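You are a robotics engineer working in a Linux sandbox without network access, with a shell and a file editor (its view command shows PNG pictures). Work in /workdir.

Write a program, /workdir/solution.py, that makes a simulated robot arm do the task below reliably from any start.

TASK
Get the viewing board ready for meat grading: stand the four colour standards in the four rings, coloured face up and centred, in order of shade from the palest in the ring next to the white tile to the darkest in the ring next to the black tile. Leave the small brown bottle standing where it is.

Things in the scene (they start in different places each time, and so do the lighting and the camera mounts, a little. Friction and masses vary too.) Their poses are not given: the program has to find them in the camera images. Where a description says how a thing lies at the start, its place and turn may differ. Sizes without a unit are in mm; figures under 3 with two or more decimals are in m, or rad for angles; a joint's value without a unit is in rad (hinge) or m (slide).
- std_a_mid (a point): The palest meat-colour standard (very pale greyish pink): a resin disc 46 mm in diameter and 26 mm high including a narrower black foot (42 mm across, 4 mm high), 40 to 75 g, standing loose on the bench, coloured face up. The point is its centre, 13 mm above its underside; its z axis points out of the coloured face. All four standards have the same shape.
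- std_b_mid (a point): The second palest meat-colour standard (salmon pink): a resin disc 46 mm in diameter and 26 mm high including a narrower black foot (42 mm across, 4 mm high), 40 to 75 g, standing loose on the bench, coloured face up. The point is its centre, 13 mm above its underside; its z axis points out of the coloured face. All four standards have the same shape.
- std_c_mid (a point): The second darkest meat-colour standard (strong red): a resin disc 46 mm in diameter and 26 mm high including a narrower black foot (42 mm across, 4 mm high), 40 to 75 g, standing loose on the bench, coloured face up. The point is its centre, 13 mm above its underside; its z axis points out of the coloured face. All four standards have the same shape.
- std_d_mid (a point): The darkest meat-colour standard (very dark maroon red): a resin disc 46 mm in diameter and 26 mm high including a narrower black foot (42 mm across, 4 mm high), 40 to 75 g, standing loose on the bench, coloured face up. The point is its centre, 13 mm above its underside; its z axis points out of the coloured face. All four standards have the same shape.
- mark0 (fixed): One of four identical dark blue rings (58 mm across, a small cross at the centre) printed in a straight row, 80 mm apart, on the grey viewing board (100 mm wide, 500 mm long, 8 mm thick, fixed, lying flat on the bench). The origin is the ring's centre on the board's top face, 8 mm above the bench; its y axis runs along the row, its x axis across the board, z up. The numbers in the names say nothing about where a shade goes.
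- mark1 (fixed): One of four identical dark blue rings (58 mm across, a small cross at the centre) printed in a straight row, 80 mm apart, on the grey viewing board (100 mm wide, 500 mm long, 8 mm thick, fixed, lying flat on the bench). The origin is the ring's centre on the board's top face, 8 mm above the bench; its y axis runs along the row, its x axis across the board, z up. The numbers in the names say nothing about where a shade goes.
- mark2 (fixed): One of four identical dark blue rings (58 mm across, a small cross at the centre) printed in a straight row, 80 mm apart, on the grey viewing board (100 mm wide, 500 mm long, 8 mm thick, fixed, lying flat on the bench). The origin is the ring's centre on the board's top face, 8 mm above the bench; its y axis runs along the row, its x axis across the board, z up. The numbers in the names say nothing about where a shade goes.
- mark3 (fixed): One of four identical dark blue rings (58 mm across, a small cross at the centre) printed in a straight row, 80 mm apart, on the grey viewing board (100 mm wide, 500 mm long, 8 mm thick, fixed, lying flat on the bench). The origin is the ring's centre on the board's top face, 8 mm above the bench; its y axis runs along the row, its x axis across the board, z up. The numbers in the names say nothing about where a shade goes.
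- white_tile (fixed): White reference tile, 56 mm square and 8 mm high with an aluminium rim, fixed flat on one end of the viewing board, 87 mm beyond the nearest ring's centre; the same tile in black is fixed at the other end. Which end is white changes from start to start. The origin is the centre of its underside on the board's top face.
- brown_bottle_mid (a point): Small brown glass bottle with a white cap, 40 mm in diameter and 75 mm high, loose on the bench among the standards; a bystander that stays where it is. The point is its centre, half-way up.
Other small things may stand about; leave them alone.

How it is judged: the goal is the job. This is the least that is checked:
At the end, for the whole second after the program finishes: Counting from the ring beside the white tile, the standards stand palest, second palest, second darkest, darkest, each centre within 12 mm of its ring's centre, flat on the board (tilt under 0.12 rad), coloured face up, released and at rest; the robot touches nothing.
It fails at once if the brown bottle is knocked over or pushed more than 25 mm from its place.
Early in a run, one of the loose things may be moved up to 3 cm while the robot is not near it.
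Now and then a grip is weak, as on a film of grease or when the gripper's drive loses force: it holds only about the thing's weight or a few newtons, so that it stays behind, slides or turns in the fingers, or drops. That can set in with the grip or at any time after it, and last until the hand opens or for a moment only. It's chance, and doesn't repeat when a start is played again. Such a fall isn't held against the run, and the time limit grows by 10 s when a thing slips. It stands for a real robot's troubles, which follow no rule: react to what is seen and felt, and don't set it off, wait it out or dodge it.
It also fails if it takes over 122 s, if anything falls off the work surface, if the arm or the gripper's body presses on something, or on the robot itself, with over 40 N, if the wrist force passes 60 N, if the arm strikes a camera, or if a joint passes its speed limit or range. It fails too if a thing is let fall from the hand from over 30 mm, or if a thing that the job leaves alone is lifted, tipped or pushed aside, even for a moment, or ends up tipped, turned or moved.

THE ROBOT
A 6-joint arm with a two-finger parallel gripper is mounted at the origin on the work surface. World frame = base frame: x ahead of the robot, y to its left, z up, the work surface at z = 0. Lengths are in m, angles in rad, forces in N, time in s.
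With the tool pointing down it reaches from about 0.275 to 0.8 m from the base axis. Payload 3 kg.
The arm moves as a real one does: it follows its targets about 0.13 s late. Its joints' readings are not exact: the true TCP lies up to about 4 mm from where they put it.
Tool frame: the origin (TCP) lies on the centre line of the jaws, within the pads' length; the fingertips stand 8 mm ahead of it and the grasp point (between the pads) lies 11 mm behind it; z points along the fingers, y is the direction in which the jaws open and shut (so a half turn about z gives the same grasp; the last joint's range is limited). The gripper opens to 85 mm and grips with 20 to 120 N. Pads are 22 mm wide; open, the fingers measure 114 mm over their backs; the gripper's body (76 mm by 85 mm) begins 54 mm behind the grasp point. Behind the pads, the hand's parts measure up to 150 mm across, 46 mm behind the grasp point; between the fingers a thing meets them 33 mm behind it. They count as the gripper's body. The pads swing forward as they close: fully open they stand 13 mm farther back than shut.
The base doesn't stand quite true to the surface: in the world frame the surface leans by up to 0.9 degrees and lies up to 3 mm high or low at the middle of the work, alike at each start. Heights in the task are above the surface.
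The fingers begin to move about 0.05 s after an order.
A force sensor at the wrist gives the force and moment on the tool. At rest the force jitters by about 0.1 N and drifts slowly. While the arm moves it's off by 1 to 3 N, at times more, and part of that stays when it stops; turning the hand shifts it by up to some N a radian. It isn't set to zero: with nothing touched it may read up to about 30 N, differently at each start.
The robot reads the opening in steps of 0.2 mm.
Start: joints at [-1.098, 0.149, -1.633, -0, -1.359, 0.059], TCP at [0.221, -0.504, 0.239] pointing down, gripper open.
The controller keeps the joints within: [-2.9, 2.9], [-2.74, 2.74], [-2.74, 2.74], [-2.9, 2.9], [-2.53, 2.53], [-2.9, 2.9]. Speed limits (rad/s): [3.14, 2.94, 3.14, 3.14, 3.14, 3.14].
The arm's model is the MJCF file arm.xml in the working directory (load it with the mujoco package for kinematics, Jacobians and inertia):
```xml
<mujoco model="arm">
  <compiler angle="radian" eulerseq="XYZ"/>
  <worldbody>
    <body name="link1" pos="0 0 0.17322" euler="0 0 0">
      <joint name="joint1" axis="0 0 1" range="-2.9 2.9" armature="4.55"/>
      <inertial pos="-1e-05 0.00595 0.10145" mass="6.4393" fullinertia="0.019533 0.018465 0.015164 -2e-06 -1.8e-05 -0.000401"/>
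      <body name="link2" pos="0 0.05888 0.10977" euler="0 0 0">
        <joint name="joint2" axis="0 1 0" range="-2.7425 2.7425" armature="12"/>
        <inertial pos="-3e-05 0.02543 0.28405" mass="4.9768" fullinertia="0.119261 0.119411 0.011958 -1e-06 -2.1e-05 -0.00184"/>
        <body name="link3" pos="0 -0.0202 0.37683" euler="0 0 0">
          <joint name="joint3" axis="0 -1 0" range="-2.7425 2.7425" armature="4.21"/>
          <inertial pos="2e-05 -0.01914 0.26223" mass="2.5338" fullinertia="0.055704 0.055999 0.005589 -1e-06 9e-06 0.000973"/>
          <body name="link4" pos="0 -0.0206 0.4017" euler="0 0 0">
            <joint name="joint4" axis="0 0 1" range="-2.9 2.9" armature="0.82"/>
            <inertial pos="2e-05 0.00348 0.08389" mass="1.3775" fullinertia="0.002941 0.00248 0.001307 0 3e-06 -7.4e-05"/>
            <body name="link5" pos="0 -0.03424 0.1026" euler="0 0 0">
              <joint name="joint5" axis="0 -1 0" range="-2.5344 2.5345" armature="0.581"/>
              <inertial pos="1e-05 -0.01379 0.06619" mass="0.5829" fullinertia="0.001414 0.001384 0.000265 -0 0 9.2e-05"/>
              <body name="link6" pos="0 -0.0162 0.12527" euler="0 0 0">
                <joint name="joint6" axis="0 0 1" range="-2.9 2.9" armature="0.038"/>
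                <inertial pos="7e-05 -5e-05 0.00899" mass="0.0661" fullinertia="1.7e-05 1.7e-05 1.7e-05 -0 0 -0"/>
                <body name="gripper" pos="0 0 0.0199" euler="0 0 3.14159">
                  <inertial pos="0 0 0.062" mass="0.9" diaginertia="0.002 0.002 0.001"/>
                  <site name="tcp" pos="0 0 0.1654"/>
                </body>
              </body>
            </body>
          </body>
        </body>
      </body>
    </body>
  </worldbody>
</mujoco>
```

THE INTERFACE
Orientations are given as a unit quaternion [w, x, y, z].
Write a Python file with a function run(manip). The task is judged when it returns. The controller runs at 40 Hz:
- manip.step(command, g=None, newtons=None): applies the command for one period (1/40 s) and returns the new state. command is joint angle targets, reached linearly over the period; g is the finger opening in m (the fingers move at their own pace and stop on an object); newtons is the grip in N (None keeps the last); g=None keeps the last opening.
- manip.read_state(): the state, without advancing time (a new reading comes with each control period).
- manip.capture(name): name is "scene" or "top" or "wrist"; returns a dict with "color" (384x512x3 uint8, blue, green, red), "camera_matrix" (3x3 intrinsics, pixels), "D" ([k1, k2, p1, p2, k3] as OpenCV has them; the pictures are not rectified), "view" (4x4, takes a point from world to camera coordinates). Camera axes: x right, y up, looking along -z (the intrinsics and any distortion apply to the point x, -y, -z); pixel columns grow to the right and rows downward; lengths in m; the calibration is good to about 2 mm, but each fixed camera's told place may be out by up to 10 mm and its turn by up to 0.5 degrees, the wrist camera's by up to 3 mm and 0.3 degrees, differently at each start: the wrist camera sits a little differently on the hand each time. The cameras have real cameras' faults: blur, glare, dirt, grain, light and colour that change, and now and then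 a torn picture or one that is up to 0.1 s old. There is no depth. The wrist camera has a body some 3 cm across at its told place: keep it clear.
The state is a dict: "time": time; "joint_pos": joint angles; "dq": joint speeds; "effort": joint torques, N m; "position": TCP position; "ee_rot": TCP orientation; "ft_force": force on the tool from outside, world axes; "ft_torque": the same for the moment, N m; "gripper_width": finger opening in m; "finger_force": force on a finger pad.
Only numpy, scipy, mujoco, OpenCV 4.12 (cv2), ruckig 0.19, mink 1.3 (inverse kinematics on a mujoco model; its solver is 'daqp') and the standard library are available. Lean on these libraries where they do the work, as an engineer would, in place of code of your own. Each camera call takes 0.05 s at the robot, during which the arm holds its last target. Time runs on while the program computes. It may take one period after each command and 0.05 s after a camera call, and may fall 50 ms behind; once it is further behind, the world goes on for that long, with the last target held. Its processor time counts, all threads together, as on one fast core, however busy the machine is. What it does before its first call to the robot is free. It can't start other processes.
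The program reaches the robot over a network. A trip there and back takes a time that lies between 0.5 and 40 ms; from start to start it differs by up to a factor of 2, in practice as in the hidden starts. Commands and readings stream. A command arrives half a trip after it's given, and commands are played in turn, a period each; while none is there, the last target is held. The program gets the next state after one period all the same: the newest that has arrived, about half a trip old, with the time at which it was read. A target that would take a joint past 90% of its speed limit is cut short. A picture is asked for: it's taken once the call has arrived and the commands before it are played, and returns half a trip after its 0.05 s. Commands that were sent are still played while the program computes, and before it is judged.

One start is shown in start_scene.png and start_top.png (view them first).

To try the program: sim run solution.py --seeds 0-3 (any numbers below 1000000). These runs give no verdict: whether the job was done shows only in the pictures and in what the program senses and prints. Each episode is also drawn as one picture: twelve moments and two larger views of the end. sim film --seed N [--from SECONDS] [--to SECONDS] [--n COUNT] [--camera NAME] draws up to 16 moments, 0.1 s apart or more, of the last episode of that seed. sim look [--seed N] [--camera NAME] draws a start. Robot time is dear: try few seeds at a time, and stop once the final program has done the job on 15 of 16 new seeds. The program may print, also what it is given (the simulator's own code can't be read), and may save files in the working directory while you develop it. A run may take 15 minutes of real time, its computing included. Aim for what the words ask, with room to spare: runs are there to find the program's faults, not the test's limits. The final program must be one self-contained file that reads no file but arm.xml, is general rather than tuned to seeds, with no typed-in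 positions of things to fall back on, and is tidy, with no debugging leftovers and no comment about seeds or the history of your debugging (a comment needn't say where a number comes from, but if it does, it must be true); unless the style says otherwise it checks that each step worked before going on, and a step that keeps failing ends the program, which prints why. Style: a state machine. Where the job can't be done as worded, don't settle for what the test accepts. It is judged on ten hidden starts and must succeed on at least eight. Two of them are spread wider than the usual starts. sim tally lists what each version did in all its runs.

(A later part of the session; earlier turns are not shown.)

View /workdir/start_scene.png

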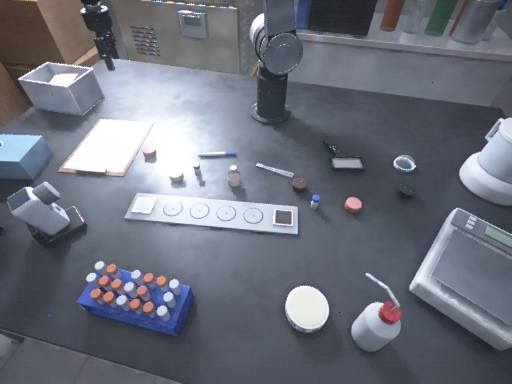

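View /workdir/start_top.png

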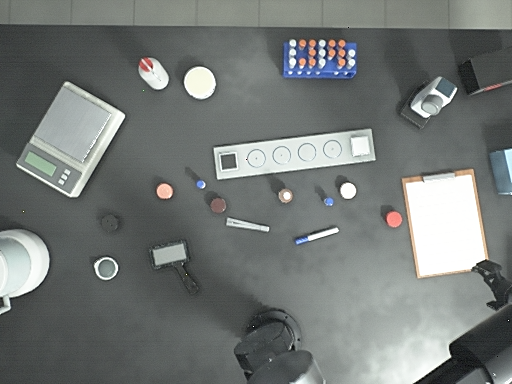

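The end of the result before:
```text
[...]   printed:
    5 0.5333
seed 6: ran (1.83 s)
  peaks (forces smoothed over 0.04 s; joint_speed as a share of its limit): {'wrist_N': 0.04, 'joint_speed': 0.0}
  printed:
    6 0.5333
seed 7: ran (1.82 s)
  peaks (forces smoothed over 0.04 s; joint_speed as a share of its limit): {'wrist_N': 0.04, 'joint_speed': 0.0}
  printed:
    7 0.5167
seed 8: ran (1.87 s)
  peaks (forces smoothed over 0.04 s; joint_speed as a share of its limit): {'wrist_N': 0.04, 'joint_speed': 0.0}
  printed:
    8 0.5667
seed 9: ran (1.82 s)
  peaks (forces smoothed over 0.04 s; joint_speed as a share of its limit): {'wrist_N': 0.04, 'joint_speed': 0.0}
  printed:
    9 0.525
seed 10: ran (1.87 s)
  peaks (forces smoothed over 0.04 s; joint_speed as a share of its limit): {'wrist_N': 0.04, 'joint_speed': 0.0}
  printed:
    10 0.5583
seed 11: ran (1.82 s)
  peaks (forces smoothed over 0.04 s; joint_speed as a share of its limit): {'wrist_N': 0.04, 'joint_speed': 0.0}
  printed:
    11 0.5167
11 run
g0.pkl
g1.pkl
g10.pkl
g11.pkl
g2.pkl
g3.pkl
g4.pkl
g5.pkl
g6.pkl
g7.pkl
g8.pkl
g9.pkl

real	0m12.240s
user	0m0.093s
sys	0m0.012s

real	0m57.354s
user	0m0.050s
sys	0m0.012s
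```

```bash
cd /workdir; cat > dev/v1.py <<'E'
import pickle,cv2,numpy as np
from scipy.spatial.transform import Rotation as R
np.set_printoptions(precision=4,suppress=True,linewidth=150)
def ortho(c,z=0.0,res=0.002,x=(0.1,0.9),y=(-0.6,0.6)):
    xs=np.arange(x[1],x[0],-res); ys=np.arange(y[1],y[0],-res)
    X,Y=np.meshgrid(xs,ys,indexing='ij')
    P=np.stack([X,Y,X*0+z],-1)@c['view'][:3,:3].T+c['view'][:3,3]
    u=P[...,0]/-P[...,2]; v=P[...,1]/P[...,2]
    r=u*u+v*v; d=1+c['D'][0]*r+c['D'][1]*r*r; K=c['camera_matrix']
    return cv2.remap(c['color'],(K[0,0]*u*d+K[0,2]).astype('f4'),(K[1,1]*v*d+K[1,2]).astype('f4'),cv2.INTER_CUBIC)
if __name__=='__main__':
  for n in('top','scene'):
    ims=[]
    for k in range(12):
        d=pickle.load(open(f'data/g{k}.pkl','rb')); ims.append(ortho(d[n][0],0.01))
        print(n,np.linalg.inv(d[n][0]['view'])[:3,3],d[n][0]['D'],d[n][0]['camera_matrix'][0])
        if n=='top':
            s=d['state'];T=np.eye(4);T[:3,:3]=R.from_quat(s['ee_rot'],scalar_first=True).as_matrix();T[:3,3]=s['position']
            if k<3:print(np.linalg.inv(T)@np.linalg.inv(d['wrist'][0]['view']),d['wrist'][0]['D'],d['wrist'][0]['camera_matrix'])
    cv2.imwrite(f'pics/o_{n}.png',np.vstack([np.hstack(ims[i*3:i*3+3]) for i in range(4)]))
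E
python dev/v1.py
```

View /workdir/pics/o_top.png

View /workdir/pics/o_scene.png

```text
top [0.4364 0.0538 1.2381] [0. 0. 0. 0. 0.] [395.352   0.    253.036]
[[ 0.0007  0.9574  0.2888  0.0741]
 [ 1.     -0.0009  0.0007 -0.0211]
 [ 0.0009  0.2888 -0.9574 -0.1354]
 [ 0.      0.      0.      1.    ]] [0.043 0.    0.    0.    0.   ] [[337.7067   0.     253.1533]
 [  0.     337.7067 191.6067]
 [  0.       0.       1.    ]]
top [0.4138 0.066  1.2558] [0. 0. 0. 0. 0.] [395.352   0.    253.036]
[[ 0.0007  0.9574  0.2888  0.0741]
 [ 1.     -0.0009  0.0007 -0.0211]
 [ 0.0009  0.2888 -0.9574 -0.1354]
 [ 0.      0.      0.      1.    ]] [0.043 0.    0.    0.    0.   ] [[337.7067   0.     253.1533]
 [  0.     337.7067 191.6067]
 [  0.       0.       1.    ]]
top [0.4412 0.0646 1.2658] [0. 0. 0. 0. 0.] [395.352   0.    253.036]
[[ 0.0007  0.9574  0.2888  0.0741]
 [ 1.     -0.0009  0.0007 -0.0211]
 [ 0.0009  0.2888 -0.9574 -0.1354]
 [ 0.      0.      0.      1.    ]] [0.043 0.    0.    0.    0.   ] [[337.7067   0.     253.1533]
 [  0.     337.7067 191.6067]
 [  0.       0.       1.    ]]
top [0.4157 0.0523 1.2575] [0. 0. 0. 0. 0.] [395.352   0.    253.036]
top [0.4287 0.0811 1.2656] [0. 0. 0. 0. 0.] [395.352   0.    253.036]
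top [0.4259 0.0765 1.2463] [0. 0. 0. 0. 0.] [395.352   0.    253.036]
top [0.4513 0.0515 1.2518] [0. 0. 0. 0. 0.] [395.352   0.    253.036]
top [0.4097 0.0544 1.2409] [0. 0. 0. 0. 0.] [395.352   0.    253.036]
top [0.4477 0.0713 1.2552] [0. 0. 0. 0. 0.] [395.352   0.    253.036]
top [0.4287 0.0663 1.2625] [0. 0. 0. 0. 0.] [395.352   0.    253.036]
top [0.4529 0.0527 1.2672] [0. 0. 0. 0. 0.] [395.352   0.    253.036]
top [0.4206 0.0565 1.2681] [0. 0. 0. 0. 0.] [395.352   0.    253.036]
scene [0.998  0.1554 0.6804] [0. 0. 0. 0. 0.] [278.9333   0.     255.7667]
scene [1.0028 0.1349 0.6383] [0. 0. 0. 0. 0.] [278.9333   0.     255.7667]
scene [1.0167 0.1501 0.6639] [0. 0. 0. 0. 0.] [278.9333   0.     255.7667]
scene [1.0138 0.174  0.6669] [0. 0. 0. 0. 0.] [278.9333   0.     255.7667]
scene [1.0162 0.1647 0.6623] [0. 0. 0. 0. 0.] [278.9333   0.     255.7667]
scene [1.0064 0.1456 0.6647] [0. 0. 0. 0. 0.] [278.9333   0.     255.7667]
scene [1.0007 0.1529 0.6724] [0. 0. 0. 0. 0.] [278.9333   0.     255.7667]
scene [0.9915 0.1413 0.6389] [0. 0. 0. 0. 0.] [278.9333   0.     255.7667]
scene [1.0339 0.1568 0.6386] [0. 0. 0. 0. 0.] [278.9333   0.     255.7667]
scene [1.0033 0.1644 0.6512] [0. 0. 0. 0. 0.] [278.9333   0.     255.7667]
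scene [1.0013 0.1638 0.6634] [0. 0. 0. 0. 0.] [278.9333   0.     255.7667]
scene [0.9922 0.1728 0.6623] [0. 0. 0. 0. 0.] [278.9333   0.     255.7667]
```

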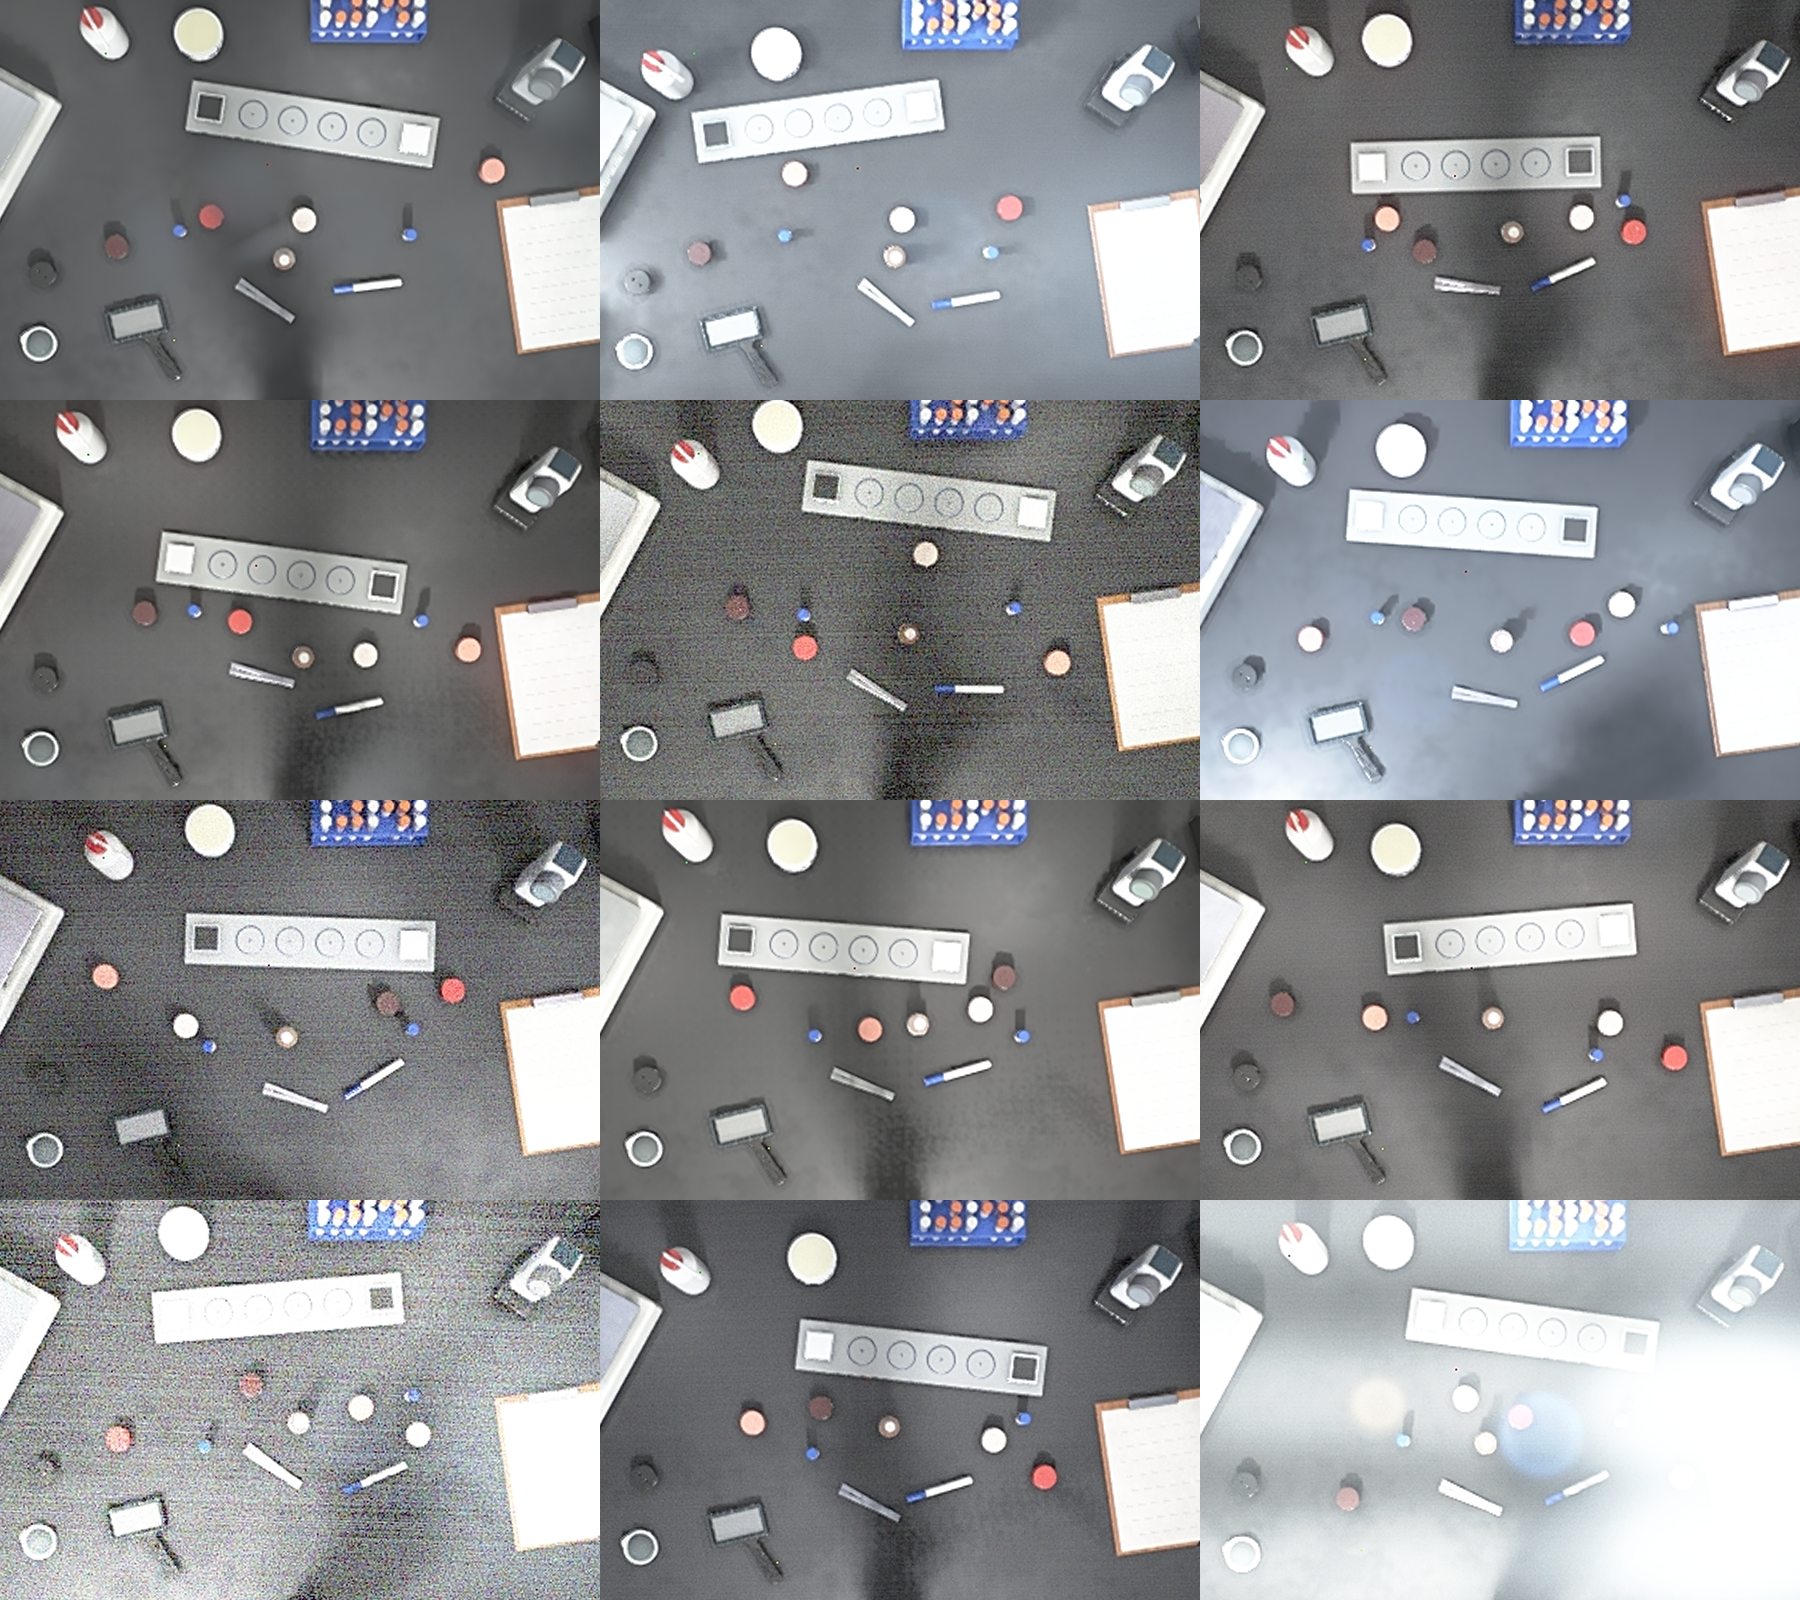

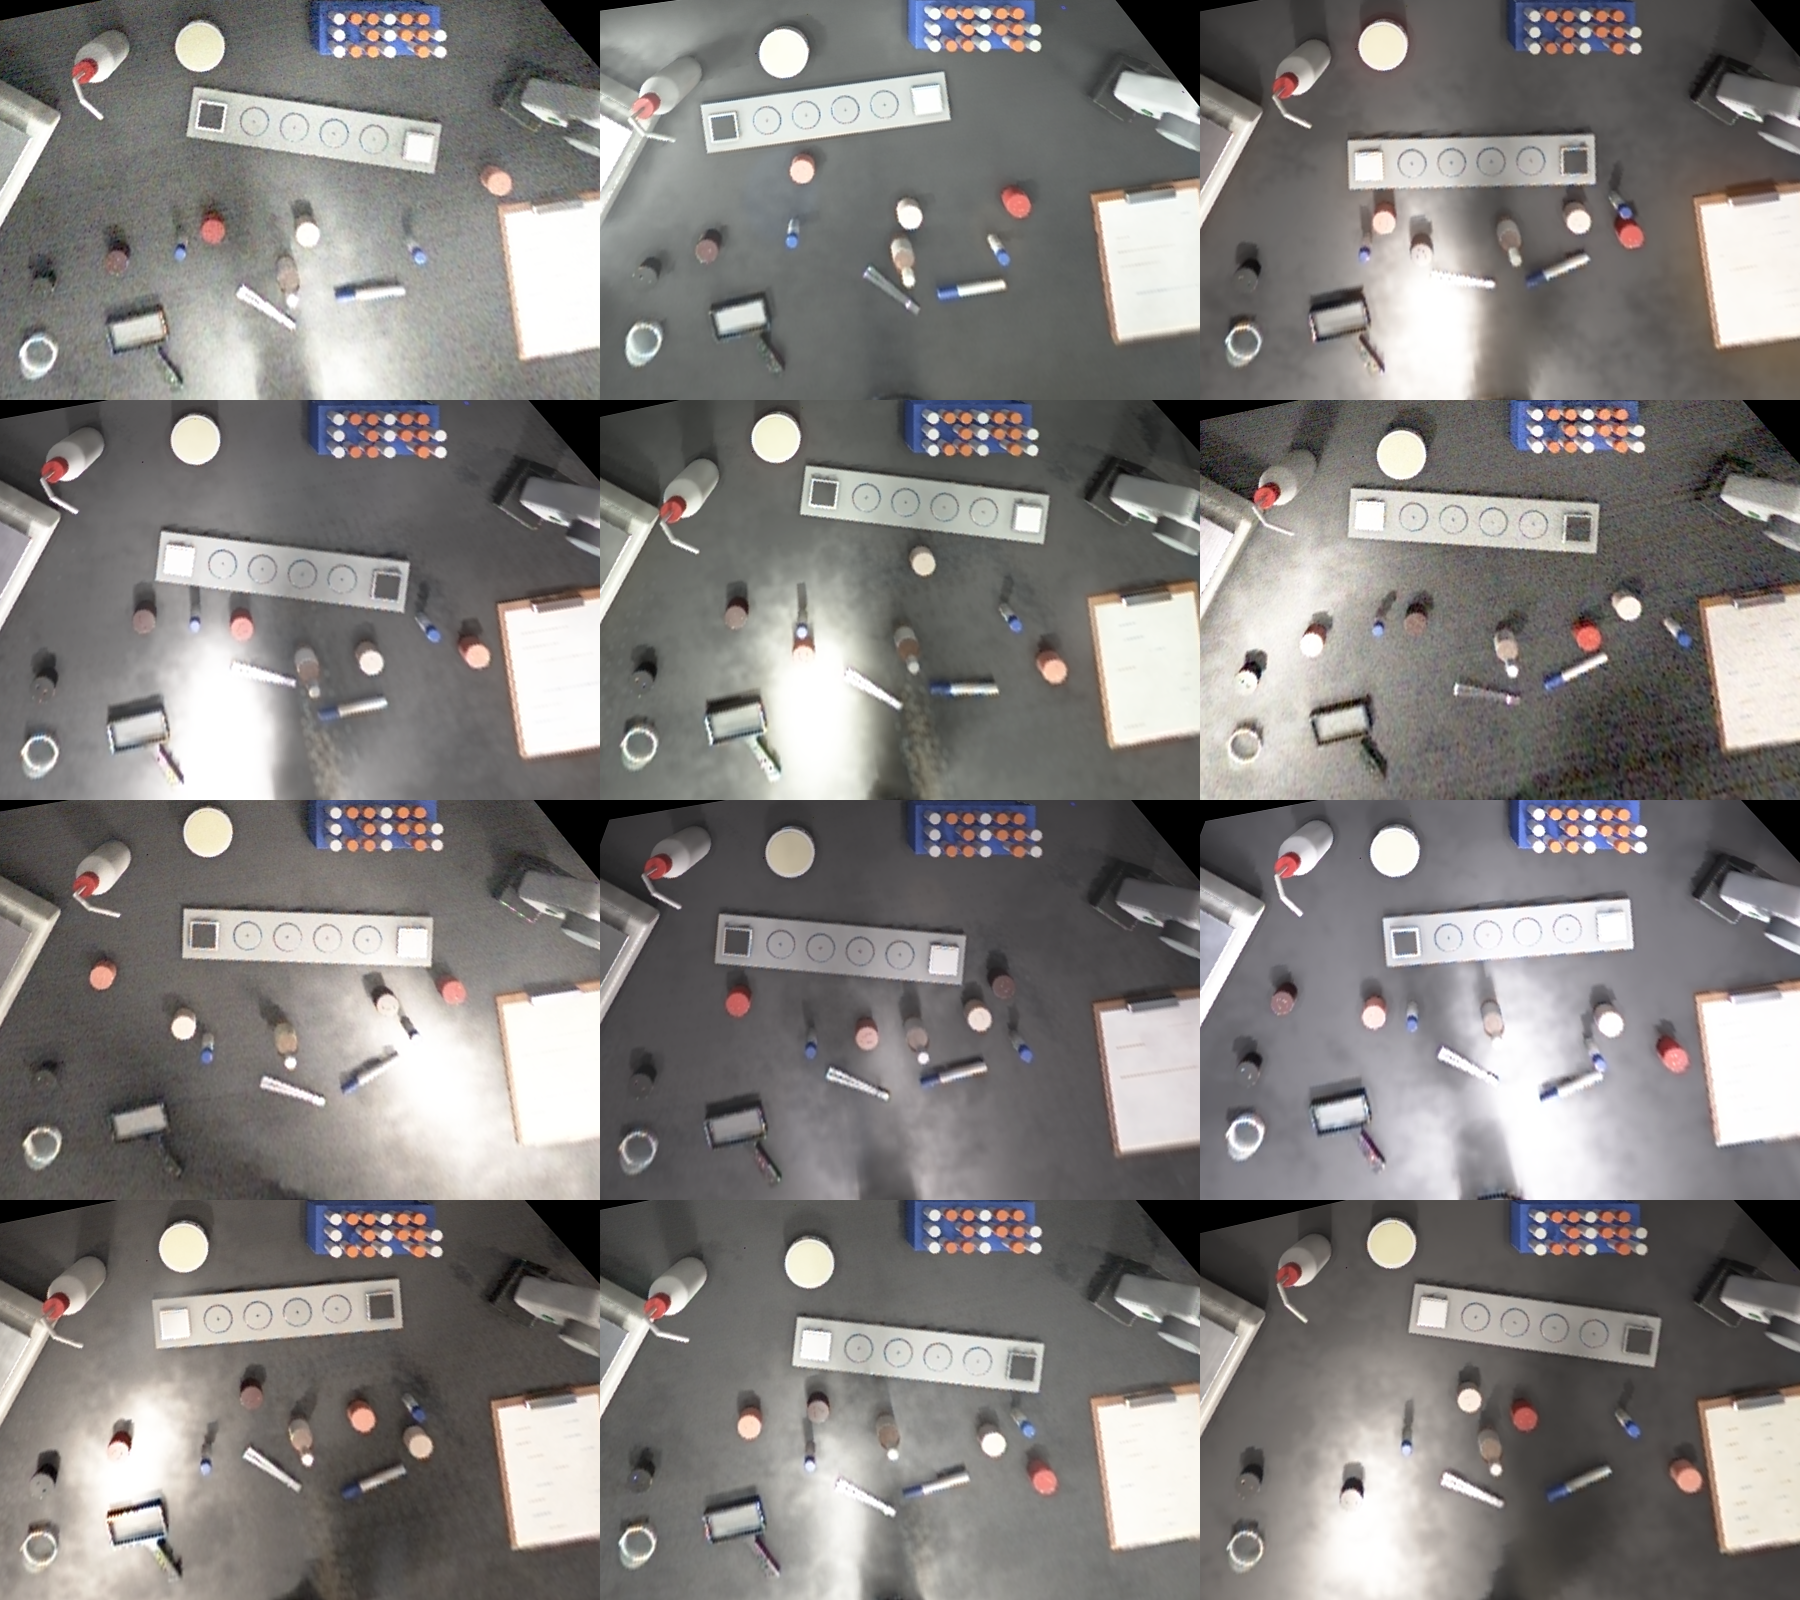

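```bash
cd /workdir; cat > dev/survey.py <<'E'
import pickle, numpy as np, os, time, mujoco, mink, ruckig
from scipy.spatial.transform import Rotation
DT=1/40
class Arm:
    def __init__(s,manip):
        s.m=manip
        s.model=mujoco.MjModel.from_xml_path('arm.xml')
        s.cfg=mink.Configuration(s.model)
        s.task=mink.FrameTask('tcp','site',1.0,1.0)
        s.state=manip.read_state()
        s.cfg.update(s.state['joint_pos'])
        T=s.cfg.get_transform_frame_to_world('tcp','site').as_matrix()
        s.pose=np.r_[T[:3,3],np.arctan2(T[1,0],T[0,0])]
        s.log=[]
    def ik(s,p):
        c,n=np.cos(p[3]),np.sin(p[3])
        T=np.array([[c,n,0,p[0]],[n,-c,0,p[1]],[0,0,-1,p[2]],[0,0,0,1]])
        s.task.set_target(mink.SE3.from_matrix(T))
        for _ in range(3):
            s.cfg.integrate_inplace(mink.solve_ik(s.cfg,[s.task],DT,'daqp',damping=1e-6),DT)
        return s.cfg.q.copy()
    def step(s):
        s.state=s.m.step(s.ik(s.pose)); s.log.append((s.pose.copy(),s.state))
    def move(s,goal):
        o=ruckig.Ruckig(4); i=ruckig.InputParameter(4); t=ruckig.Trajectory(4)
        i.current_position=s.pose; i.target_position=goal
        i.max_velocity=[.4,.4,.3,1.6]; i.max_acceleration=[1.2,1.2,1.2,5]; i.max_jerk=[8,8,8,30]
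        i.synchronization=ruckig.Synchronization.Phase
        o.calculate(i,t)
        for k in range(1,int(np.ceil(t.duration/DT))+1):
            s.pose=np.array(t.at_time(min(k*DT,t.duration))[0]); s.step()
    def wait(s,t):
        for _ in range(round(t/DT)): s.step()
def run(manip):
    a=Arm(manip); out={'views':[]}
    out['top']=[manip.capture('top') for _ in range(2)]; out['scene']=[manip.capture('scene') for _ in range(2)]
    for p in [(.5,-.3,.36,0),(.53,-.1,.36,0),(.53,.1,.36,0),(.5,.3,.36,0),(.45,.2,.14,0),(.45,0,.14,0),(.45,-.2,.14,0),(.6,0,.14,0)]:
        a.move(np.array(p)); a.wait(.4)
        out['views'].append(([manip.capture('wrist') for _ in range(2)],manip.read_state()))
    out['log']=a.log
    pickle.dump(out,open(f'data/s{time.time_ns()}.pkl','wb'))
E
sim run dev/survey.py --seeds 9-11; sim run dev/survey.py --seeds 4-6; ls data pics
```

```text
seed 9: ran (14.09 s)
  peaks (forces smoothed over 0.04 s; joint_speed as a share of its limit): {'wrist_N': 1.69, 'joint_speed': 0.28}
seed 10: ran (14.12 s)
  peaks (forces smoothed over 0.04 s; joint_speed as a share of its limit): {'wrist_N': 1.68, 'joint_speed': 0.28}
seed 11: ran (14.12 s, 0.05 s of it while the program computed)
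  peaks (forces smoothed over 0.04 s; joint_speed as a share of its limit): {'wrist_N': 1.68, 'joint_speed': 0.28}
seed 9 drawn, picture: /workdir/pics/film_15_9.png
seed 10 drawn, picture: /workdir/pics/film_15_10.png
seed 11 drawn, picture: /workdir/pics/film_15_11.png
3 run
seed 4: ran (14.16 s, 0.07 s of it while the program computed)
  peaks (forces smoothed over 0.04 s; joint_speed as a share of its limit): {'wrist_N': 1.68, 'joint_speed': 0.28}
seed 5: ran (14.19 s, 0.1 s of it while the program computed)
  peaks (forces smoothed over 0.04 s; joint_speed as a share of its limit): {'wrist_N': 1.68, 'joint_speed': 0.28}
seed 6: ran (14.1 s)
  peaks (forces smoothed over 0.04 s; joint_speed as a share of its limit): {'wrist_N': 1.69, 'joint_speed': 0.28}
seed 4 drawn, picture: /workdir/pics/film_18_4.png
seed 5 drawn, picture: /workdir/pics/film_18_5.png
seed 6 drawn, picture: /workdir/pics/film_18_6.png
3 run
data:
g0.pkl
g1.pkl
g10.pkl
g11.pkl
g2.pkl
g3.pkl
g4.pkl
g5.pkl
g6.pkl
g7.pkl
g8.pkl
g9.pkl
s1799217269546482442.pkl
s1799217271155708626.pkl
s1799217271957074683.pkl
s1799217317602034668.pkl
s1799217317809764205.pkl
s1799217318566390787.pkl

pics:
film_15_10.png
film_15_11.png
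film_15_9.png
film_18_4.png
film_18_5.png
film_18_6.png
look_1.png
look_2.png
o_scene.png
o_top.png
```

```bash
cd /workdir; cat > dev/v2.py <<'E'
import pickle,cv2,numpy as np,glob
fs=sorted(glob.glob('data/s*.pkl'))
for nm,sl in(('hi',slice(0,4)),('lo',slice(4,8))):
    cv2.imwrite(f'pics/w_{nm}.png',np.vstack([np.hstack([v[0][0]['color'] for v in pickle.load(open(f,'rb'))['views'][sl]]) for f in fs]))
E
python dev/v2.py
```

View /workdir/pics/w_hi.png

View /workdir/pics/w_lo.png

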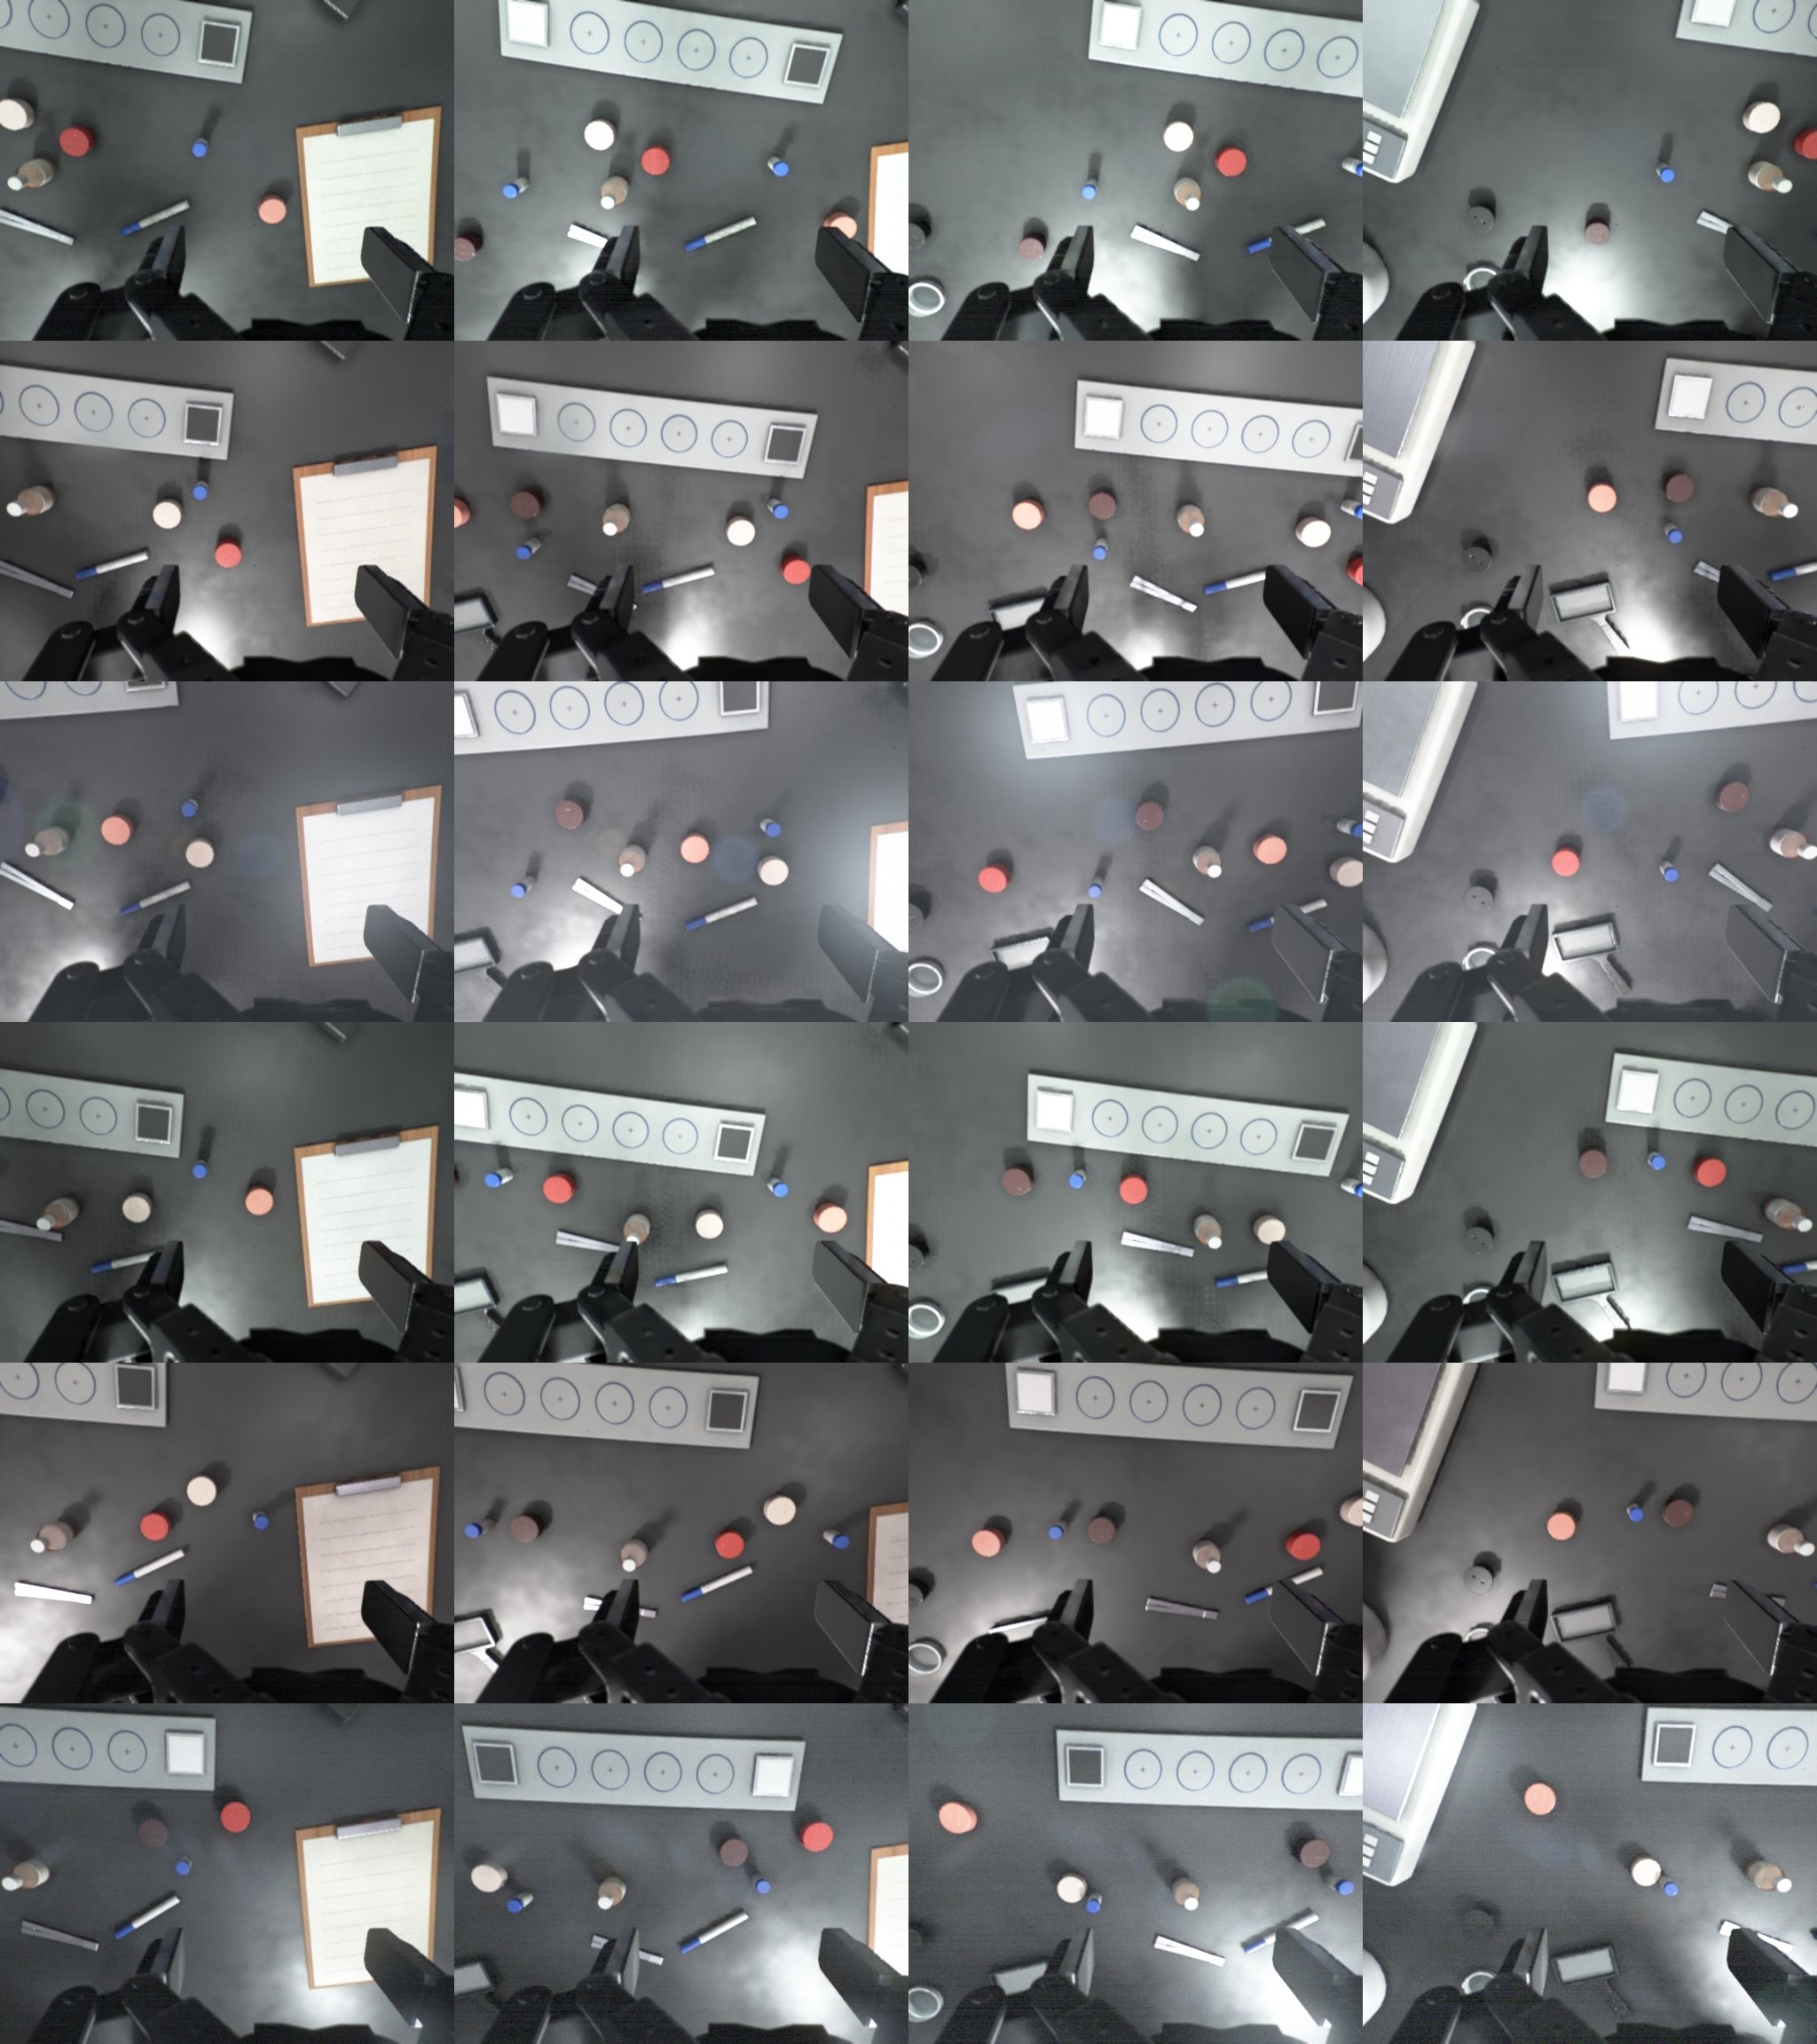

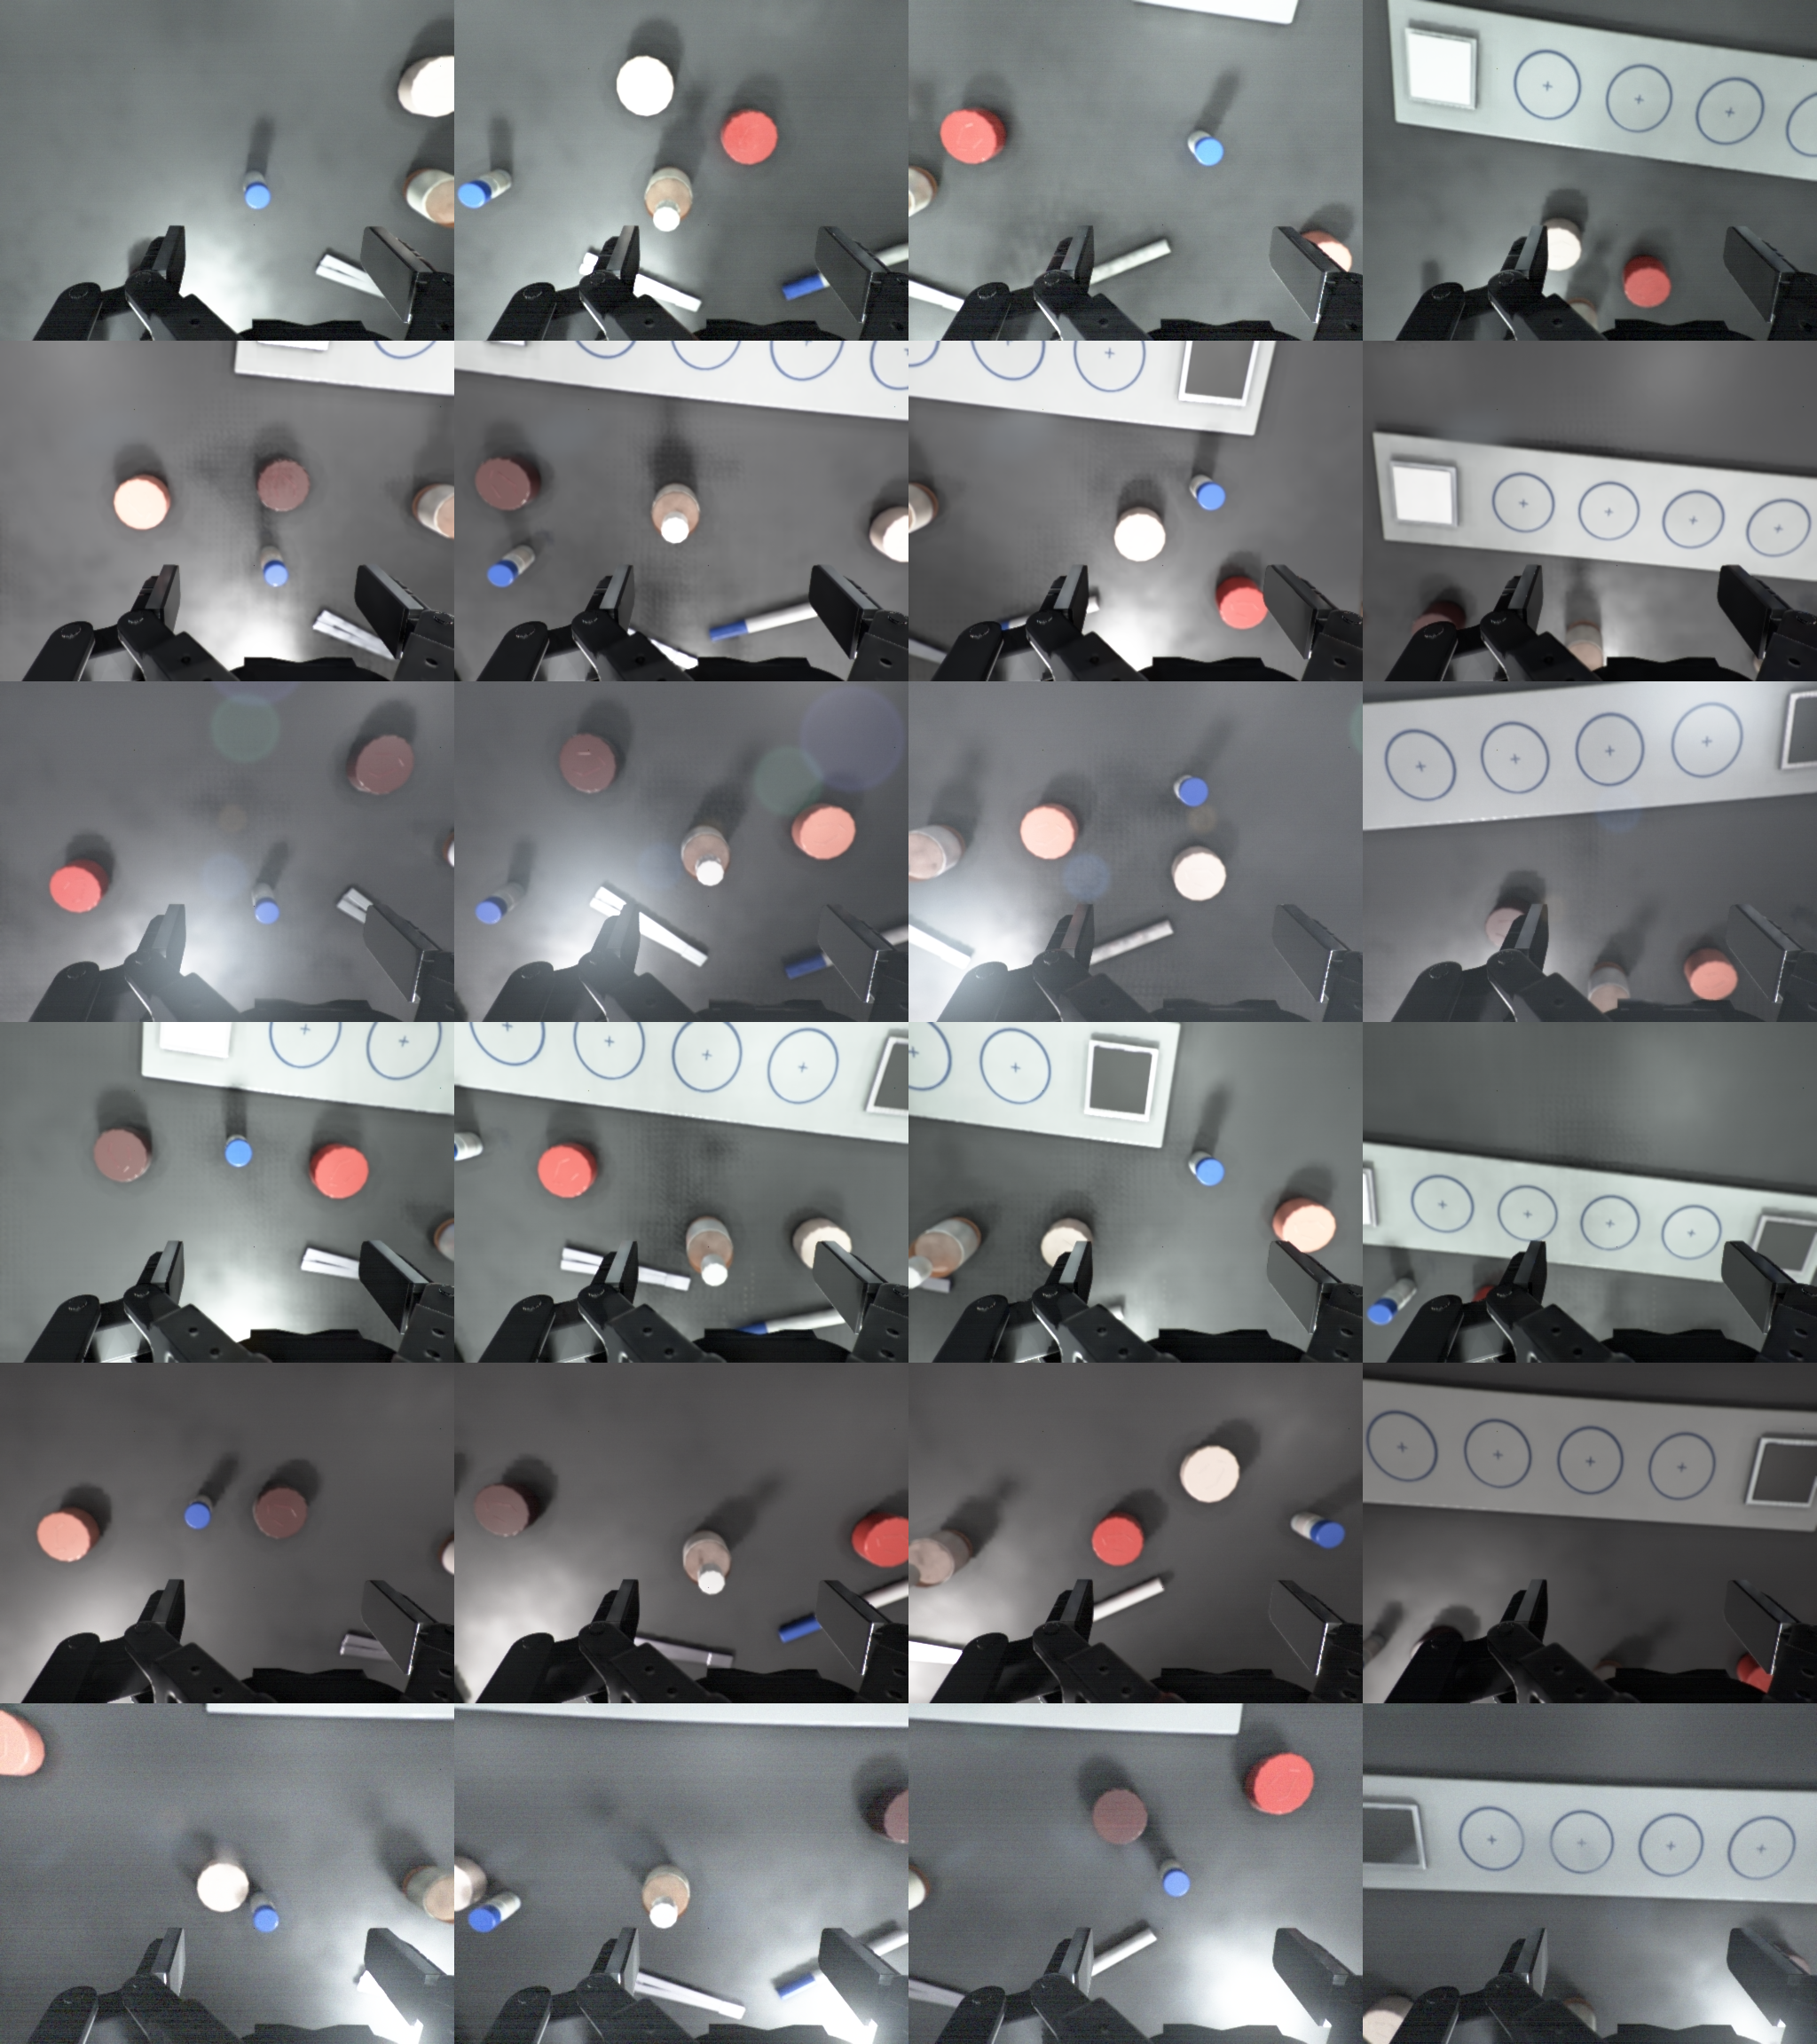

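```bash
cd /workdir; cat > dev/v3.py <<'E'
import pickle,cv2,numpy as np,glob
np.set_printoptions(precision=2,suppress=True,linewidth=170)
fs=sorted(glob.glob('data/s*.pkl'))
for f in fs[:2]:
    d=pickle.load(open(f,'rb')); L=d['log']
    P=np.array([l[0] for l in L]); X=np.array([l[1]['position'] for l in L]); F=np.array([l[1]['ft_force'] for l in L])
    still=np.r_[False,np.abs(np.diff(P,axis=0)).max(1)<1e-9]
    for i in range(1,len(L)-15):
        if still[i] and not still[i-1]:
            print(np.linalg.norm(X[i:i+16]-P[i:i+16,:3],axis=1)*1e3, (X[i+15]-P[i,:3])*1e3, F[i+15])
    print(F.std(0),np.abs(np.diff(F,axis=0)).max(0))
    for v in d['views']:
        a,b=v[0]; print(np.abs(a['view']-b['view']).max()*1e3, cv2.phaseCorrelate(a['color'][:240,:,1].astype('f4'),b['color'][:240,:,1].astype('f4'))[0], a['color'].mean(),b['color'].mean())
E
python dev/v3.py
```

```text
[4.78 3.52 2.82 2.41 2.1  1.85 1.68 1.56 1.47 1.4  1.34 1.28 1.22 1.16 1.11 1.07] [-0.89 -0.6  -0.05] [-3.35  2.95 -3.06]
[1.48 0.73 0.47 0.47 0.45 0.41 0.37 0.33 0.29 0.25 0.22 0.19 0.17 0.17 0.16 0.16] [-0.01  0.16 -0.02] [-3.16  2.99 -3.16]
[3.65 2.76 2.16 1.74 1.42 1.17 0.97 0.8  0.66 0.55 0.45 0.37 0.31 0.27 0.24 0.23] [ 0.05 -0.22 -0.06] [-3.24  2.88 -3.06]
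[1.52 0.8  0.5  0.4  0.33 0.29 0.27 0.26 0.24 0.22 0.19 0.16 0.13 0.1  0.07 0.05] [-0.03 -0.03 -0.02] [-3.11  3.06 -3.1 ]
[4.4  3.67 3.18 2.79 2.48 2.23 2.06 1.92 1.81 1.69 1.56 1.41 1.25 1.09 0.94 0.8 ] [0.22 0.61 0.48] [-3.2   2.91 -2.99]
[1.81 0.93 0.45 0.3  0.29 0.29 0.29 0.29 0.29 0.29 0.29 0.29 0.29 0.29 0.29 0.29] [-0.11 -0.03  0.27] [-3.03  3.16 -2.87]
[3.32 2.39 1.77 1.35 1.05 0.82 0.64 0.49 0.38 0.31 0.29 0.32 0.37 0.42 0.48 0.52] [0.51 0.13 0.02] [-3.08  2.71 -2.96]
[5.42 4.24 3.45 2.93 2.58 2.37 2.22 2.1  2.   1.9  1.8  1.7  1.61 1.51 1.38 1.15] [-0.58 -0.91 -0.38] [-3.46  3.09 -3.03]
[0.74 0.88 0.72] [2.54 1.99 2.13]
0.08872787070646204 (-0.05878461228502374, 0.1064321558477701) 102.18988037109375 101.55880906846788
0.2012848466035888 (-0.022536970134126477, 0.0682203429276882) 118.84168667263455 118.31988186306424
0.10839810917862014 (-0.00041983017825941715, 0.09672877393447266) 122.91263326009114 125.586668226454
0.03412416292436493 (-0.00747441865928522, -0.0021315920632645202) 112.92213100857205 111.67272101508246
0.21666929470451649 (-0.12809171239649686, -0.11037779270058934) 121.43917846679688 120.28738572862413
0.001854884241854894 (0.023328892759792552, -0.024998320818909292) 117.99022081163194 117.76611667209201
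0.08045618034785429 (-0.052234287116277756, 0.042138142477753604) 126.87881300184462 123.17527770996094
0.7334151305363745 (0.4223413011363846, 0.6670443835311062) 120.13782077365451 119.76633199055989
[5.38 3.86 3.01 2.53 2.2  1.93 1.73 1.59 1.5  1.42 1.36 1.3  1.24 1.18 1.13 1.09] [-0.91 -0.59 -0.05] [2.17 7.96 5.17]
[1.85 0.92 0.51 0.47 0.47 0.42 0.39 0.34 0.3  0.26 0.23 0.2  0.18 0.17 0.16 0.16] [-0.01  0.16 -0.02] [2.05 7.78 5.09]
[4.04 3.02 2.34 1.86 1.51 1.25 1.03 0.85 0.71 0.59 0.48 0.4  0.33 0.28 0.25 0.24] [ 0.04 -0.23 -0.06] [1.65 7.84 5.22]
[1.87 0.98 0.56 0.43 0.36 0.3  0.28 0.26 0.25 0.22 0.2  0.17 0.14 0.11 0.08 0.06] [-0.04 -0.03 -0.03] [1.88 7.77 4.9 ]
[4.73 3.88 3.33 2.91 2.57 2.31 2.11 1.96 1.84 1.73 1.6  1.46 1.3  1.14 0.99 0.85] [0.23 0.64 0.5 ] [1.82 8.16 5.37]
[2.21 1.18 0.57 0.32 0.29 0.29 0.29 0.29 0.29 0.29 0.29 0.29 0.29 0.29 0.29 0.29] [-0.11 -0.03  0.27] [2.25 8.01 4.87]
[3.72 2.65 1.94 1.47 1.13 0.88 0.69 0.53 0.41 0.33 0.3  0.31 0.35 0.41 0.46 0.51] [0.49 0.13 0.02] [2.09 8.02 5.31]
[5.93 4.59 3.68 3.08 2.68 2.43 2.26 2.14 2.03 1.93 1.83 1.73 1.64 1.54 1.44 1.23] [-0.63 -0.95 -0.44] [2.39 7.64 4.53]
[0.71 0.9  0.7 ] [2.69 3.06 2.57]
0.08861617777733422 (-0.01607724182650827, 0.12244602185933218) 107.11321173773871 107.89898003472223
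0.2012798659318249 (-0.008790016544537593, 0.0806472397222251) 109.90607537163629 109.95699225531683
0.1082657942809151 (0.013461741311175501, 0.08277925227633887) 118.65366956922743 118.90368991427951
0.03378745340520961 (-0.0015938955604042349, 0.001142283055131088) 109.5089111328125 109.06337653266058
0.2164717703063198 (-0.2789456304026885, -0.14226135639258075) 123.08334011501736 122.9476810031467
0.0013638829602903796 (-0.00215193436389427, 0.008342623172069352) 119.99584621853299 119.99333021375868
0.07965272837229254 (-0.060159738257198114, 0.13891586000436007) 126.44106038411458 126.67242262098524
0.7311848299498269 (0.34353894331721335, 0.5597042590129462) 116.619384765625 116.59539794921875
```

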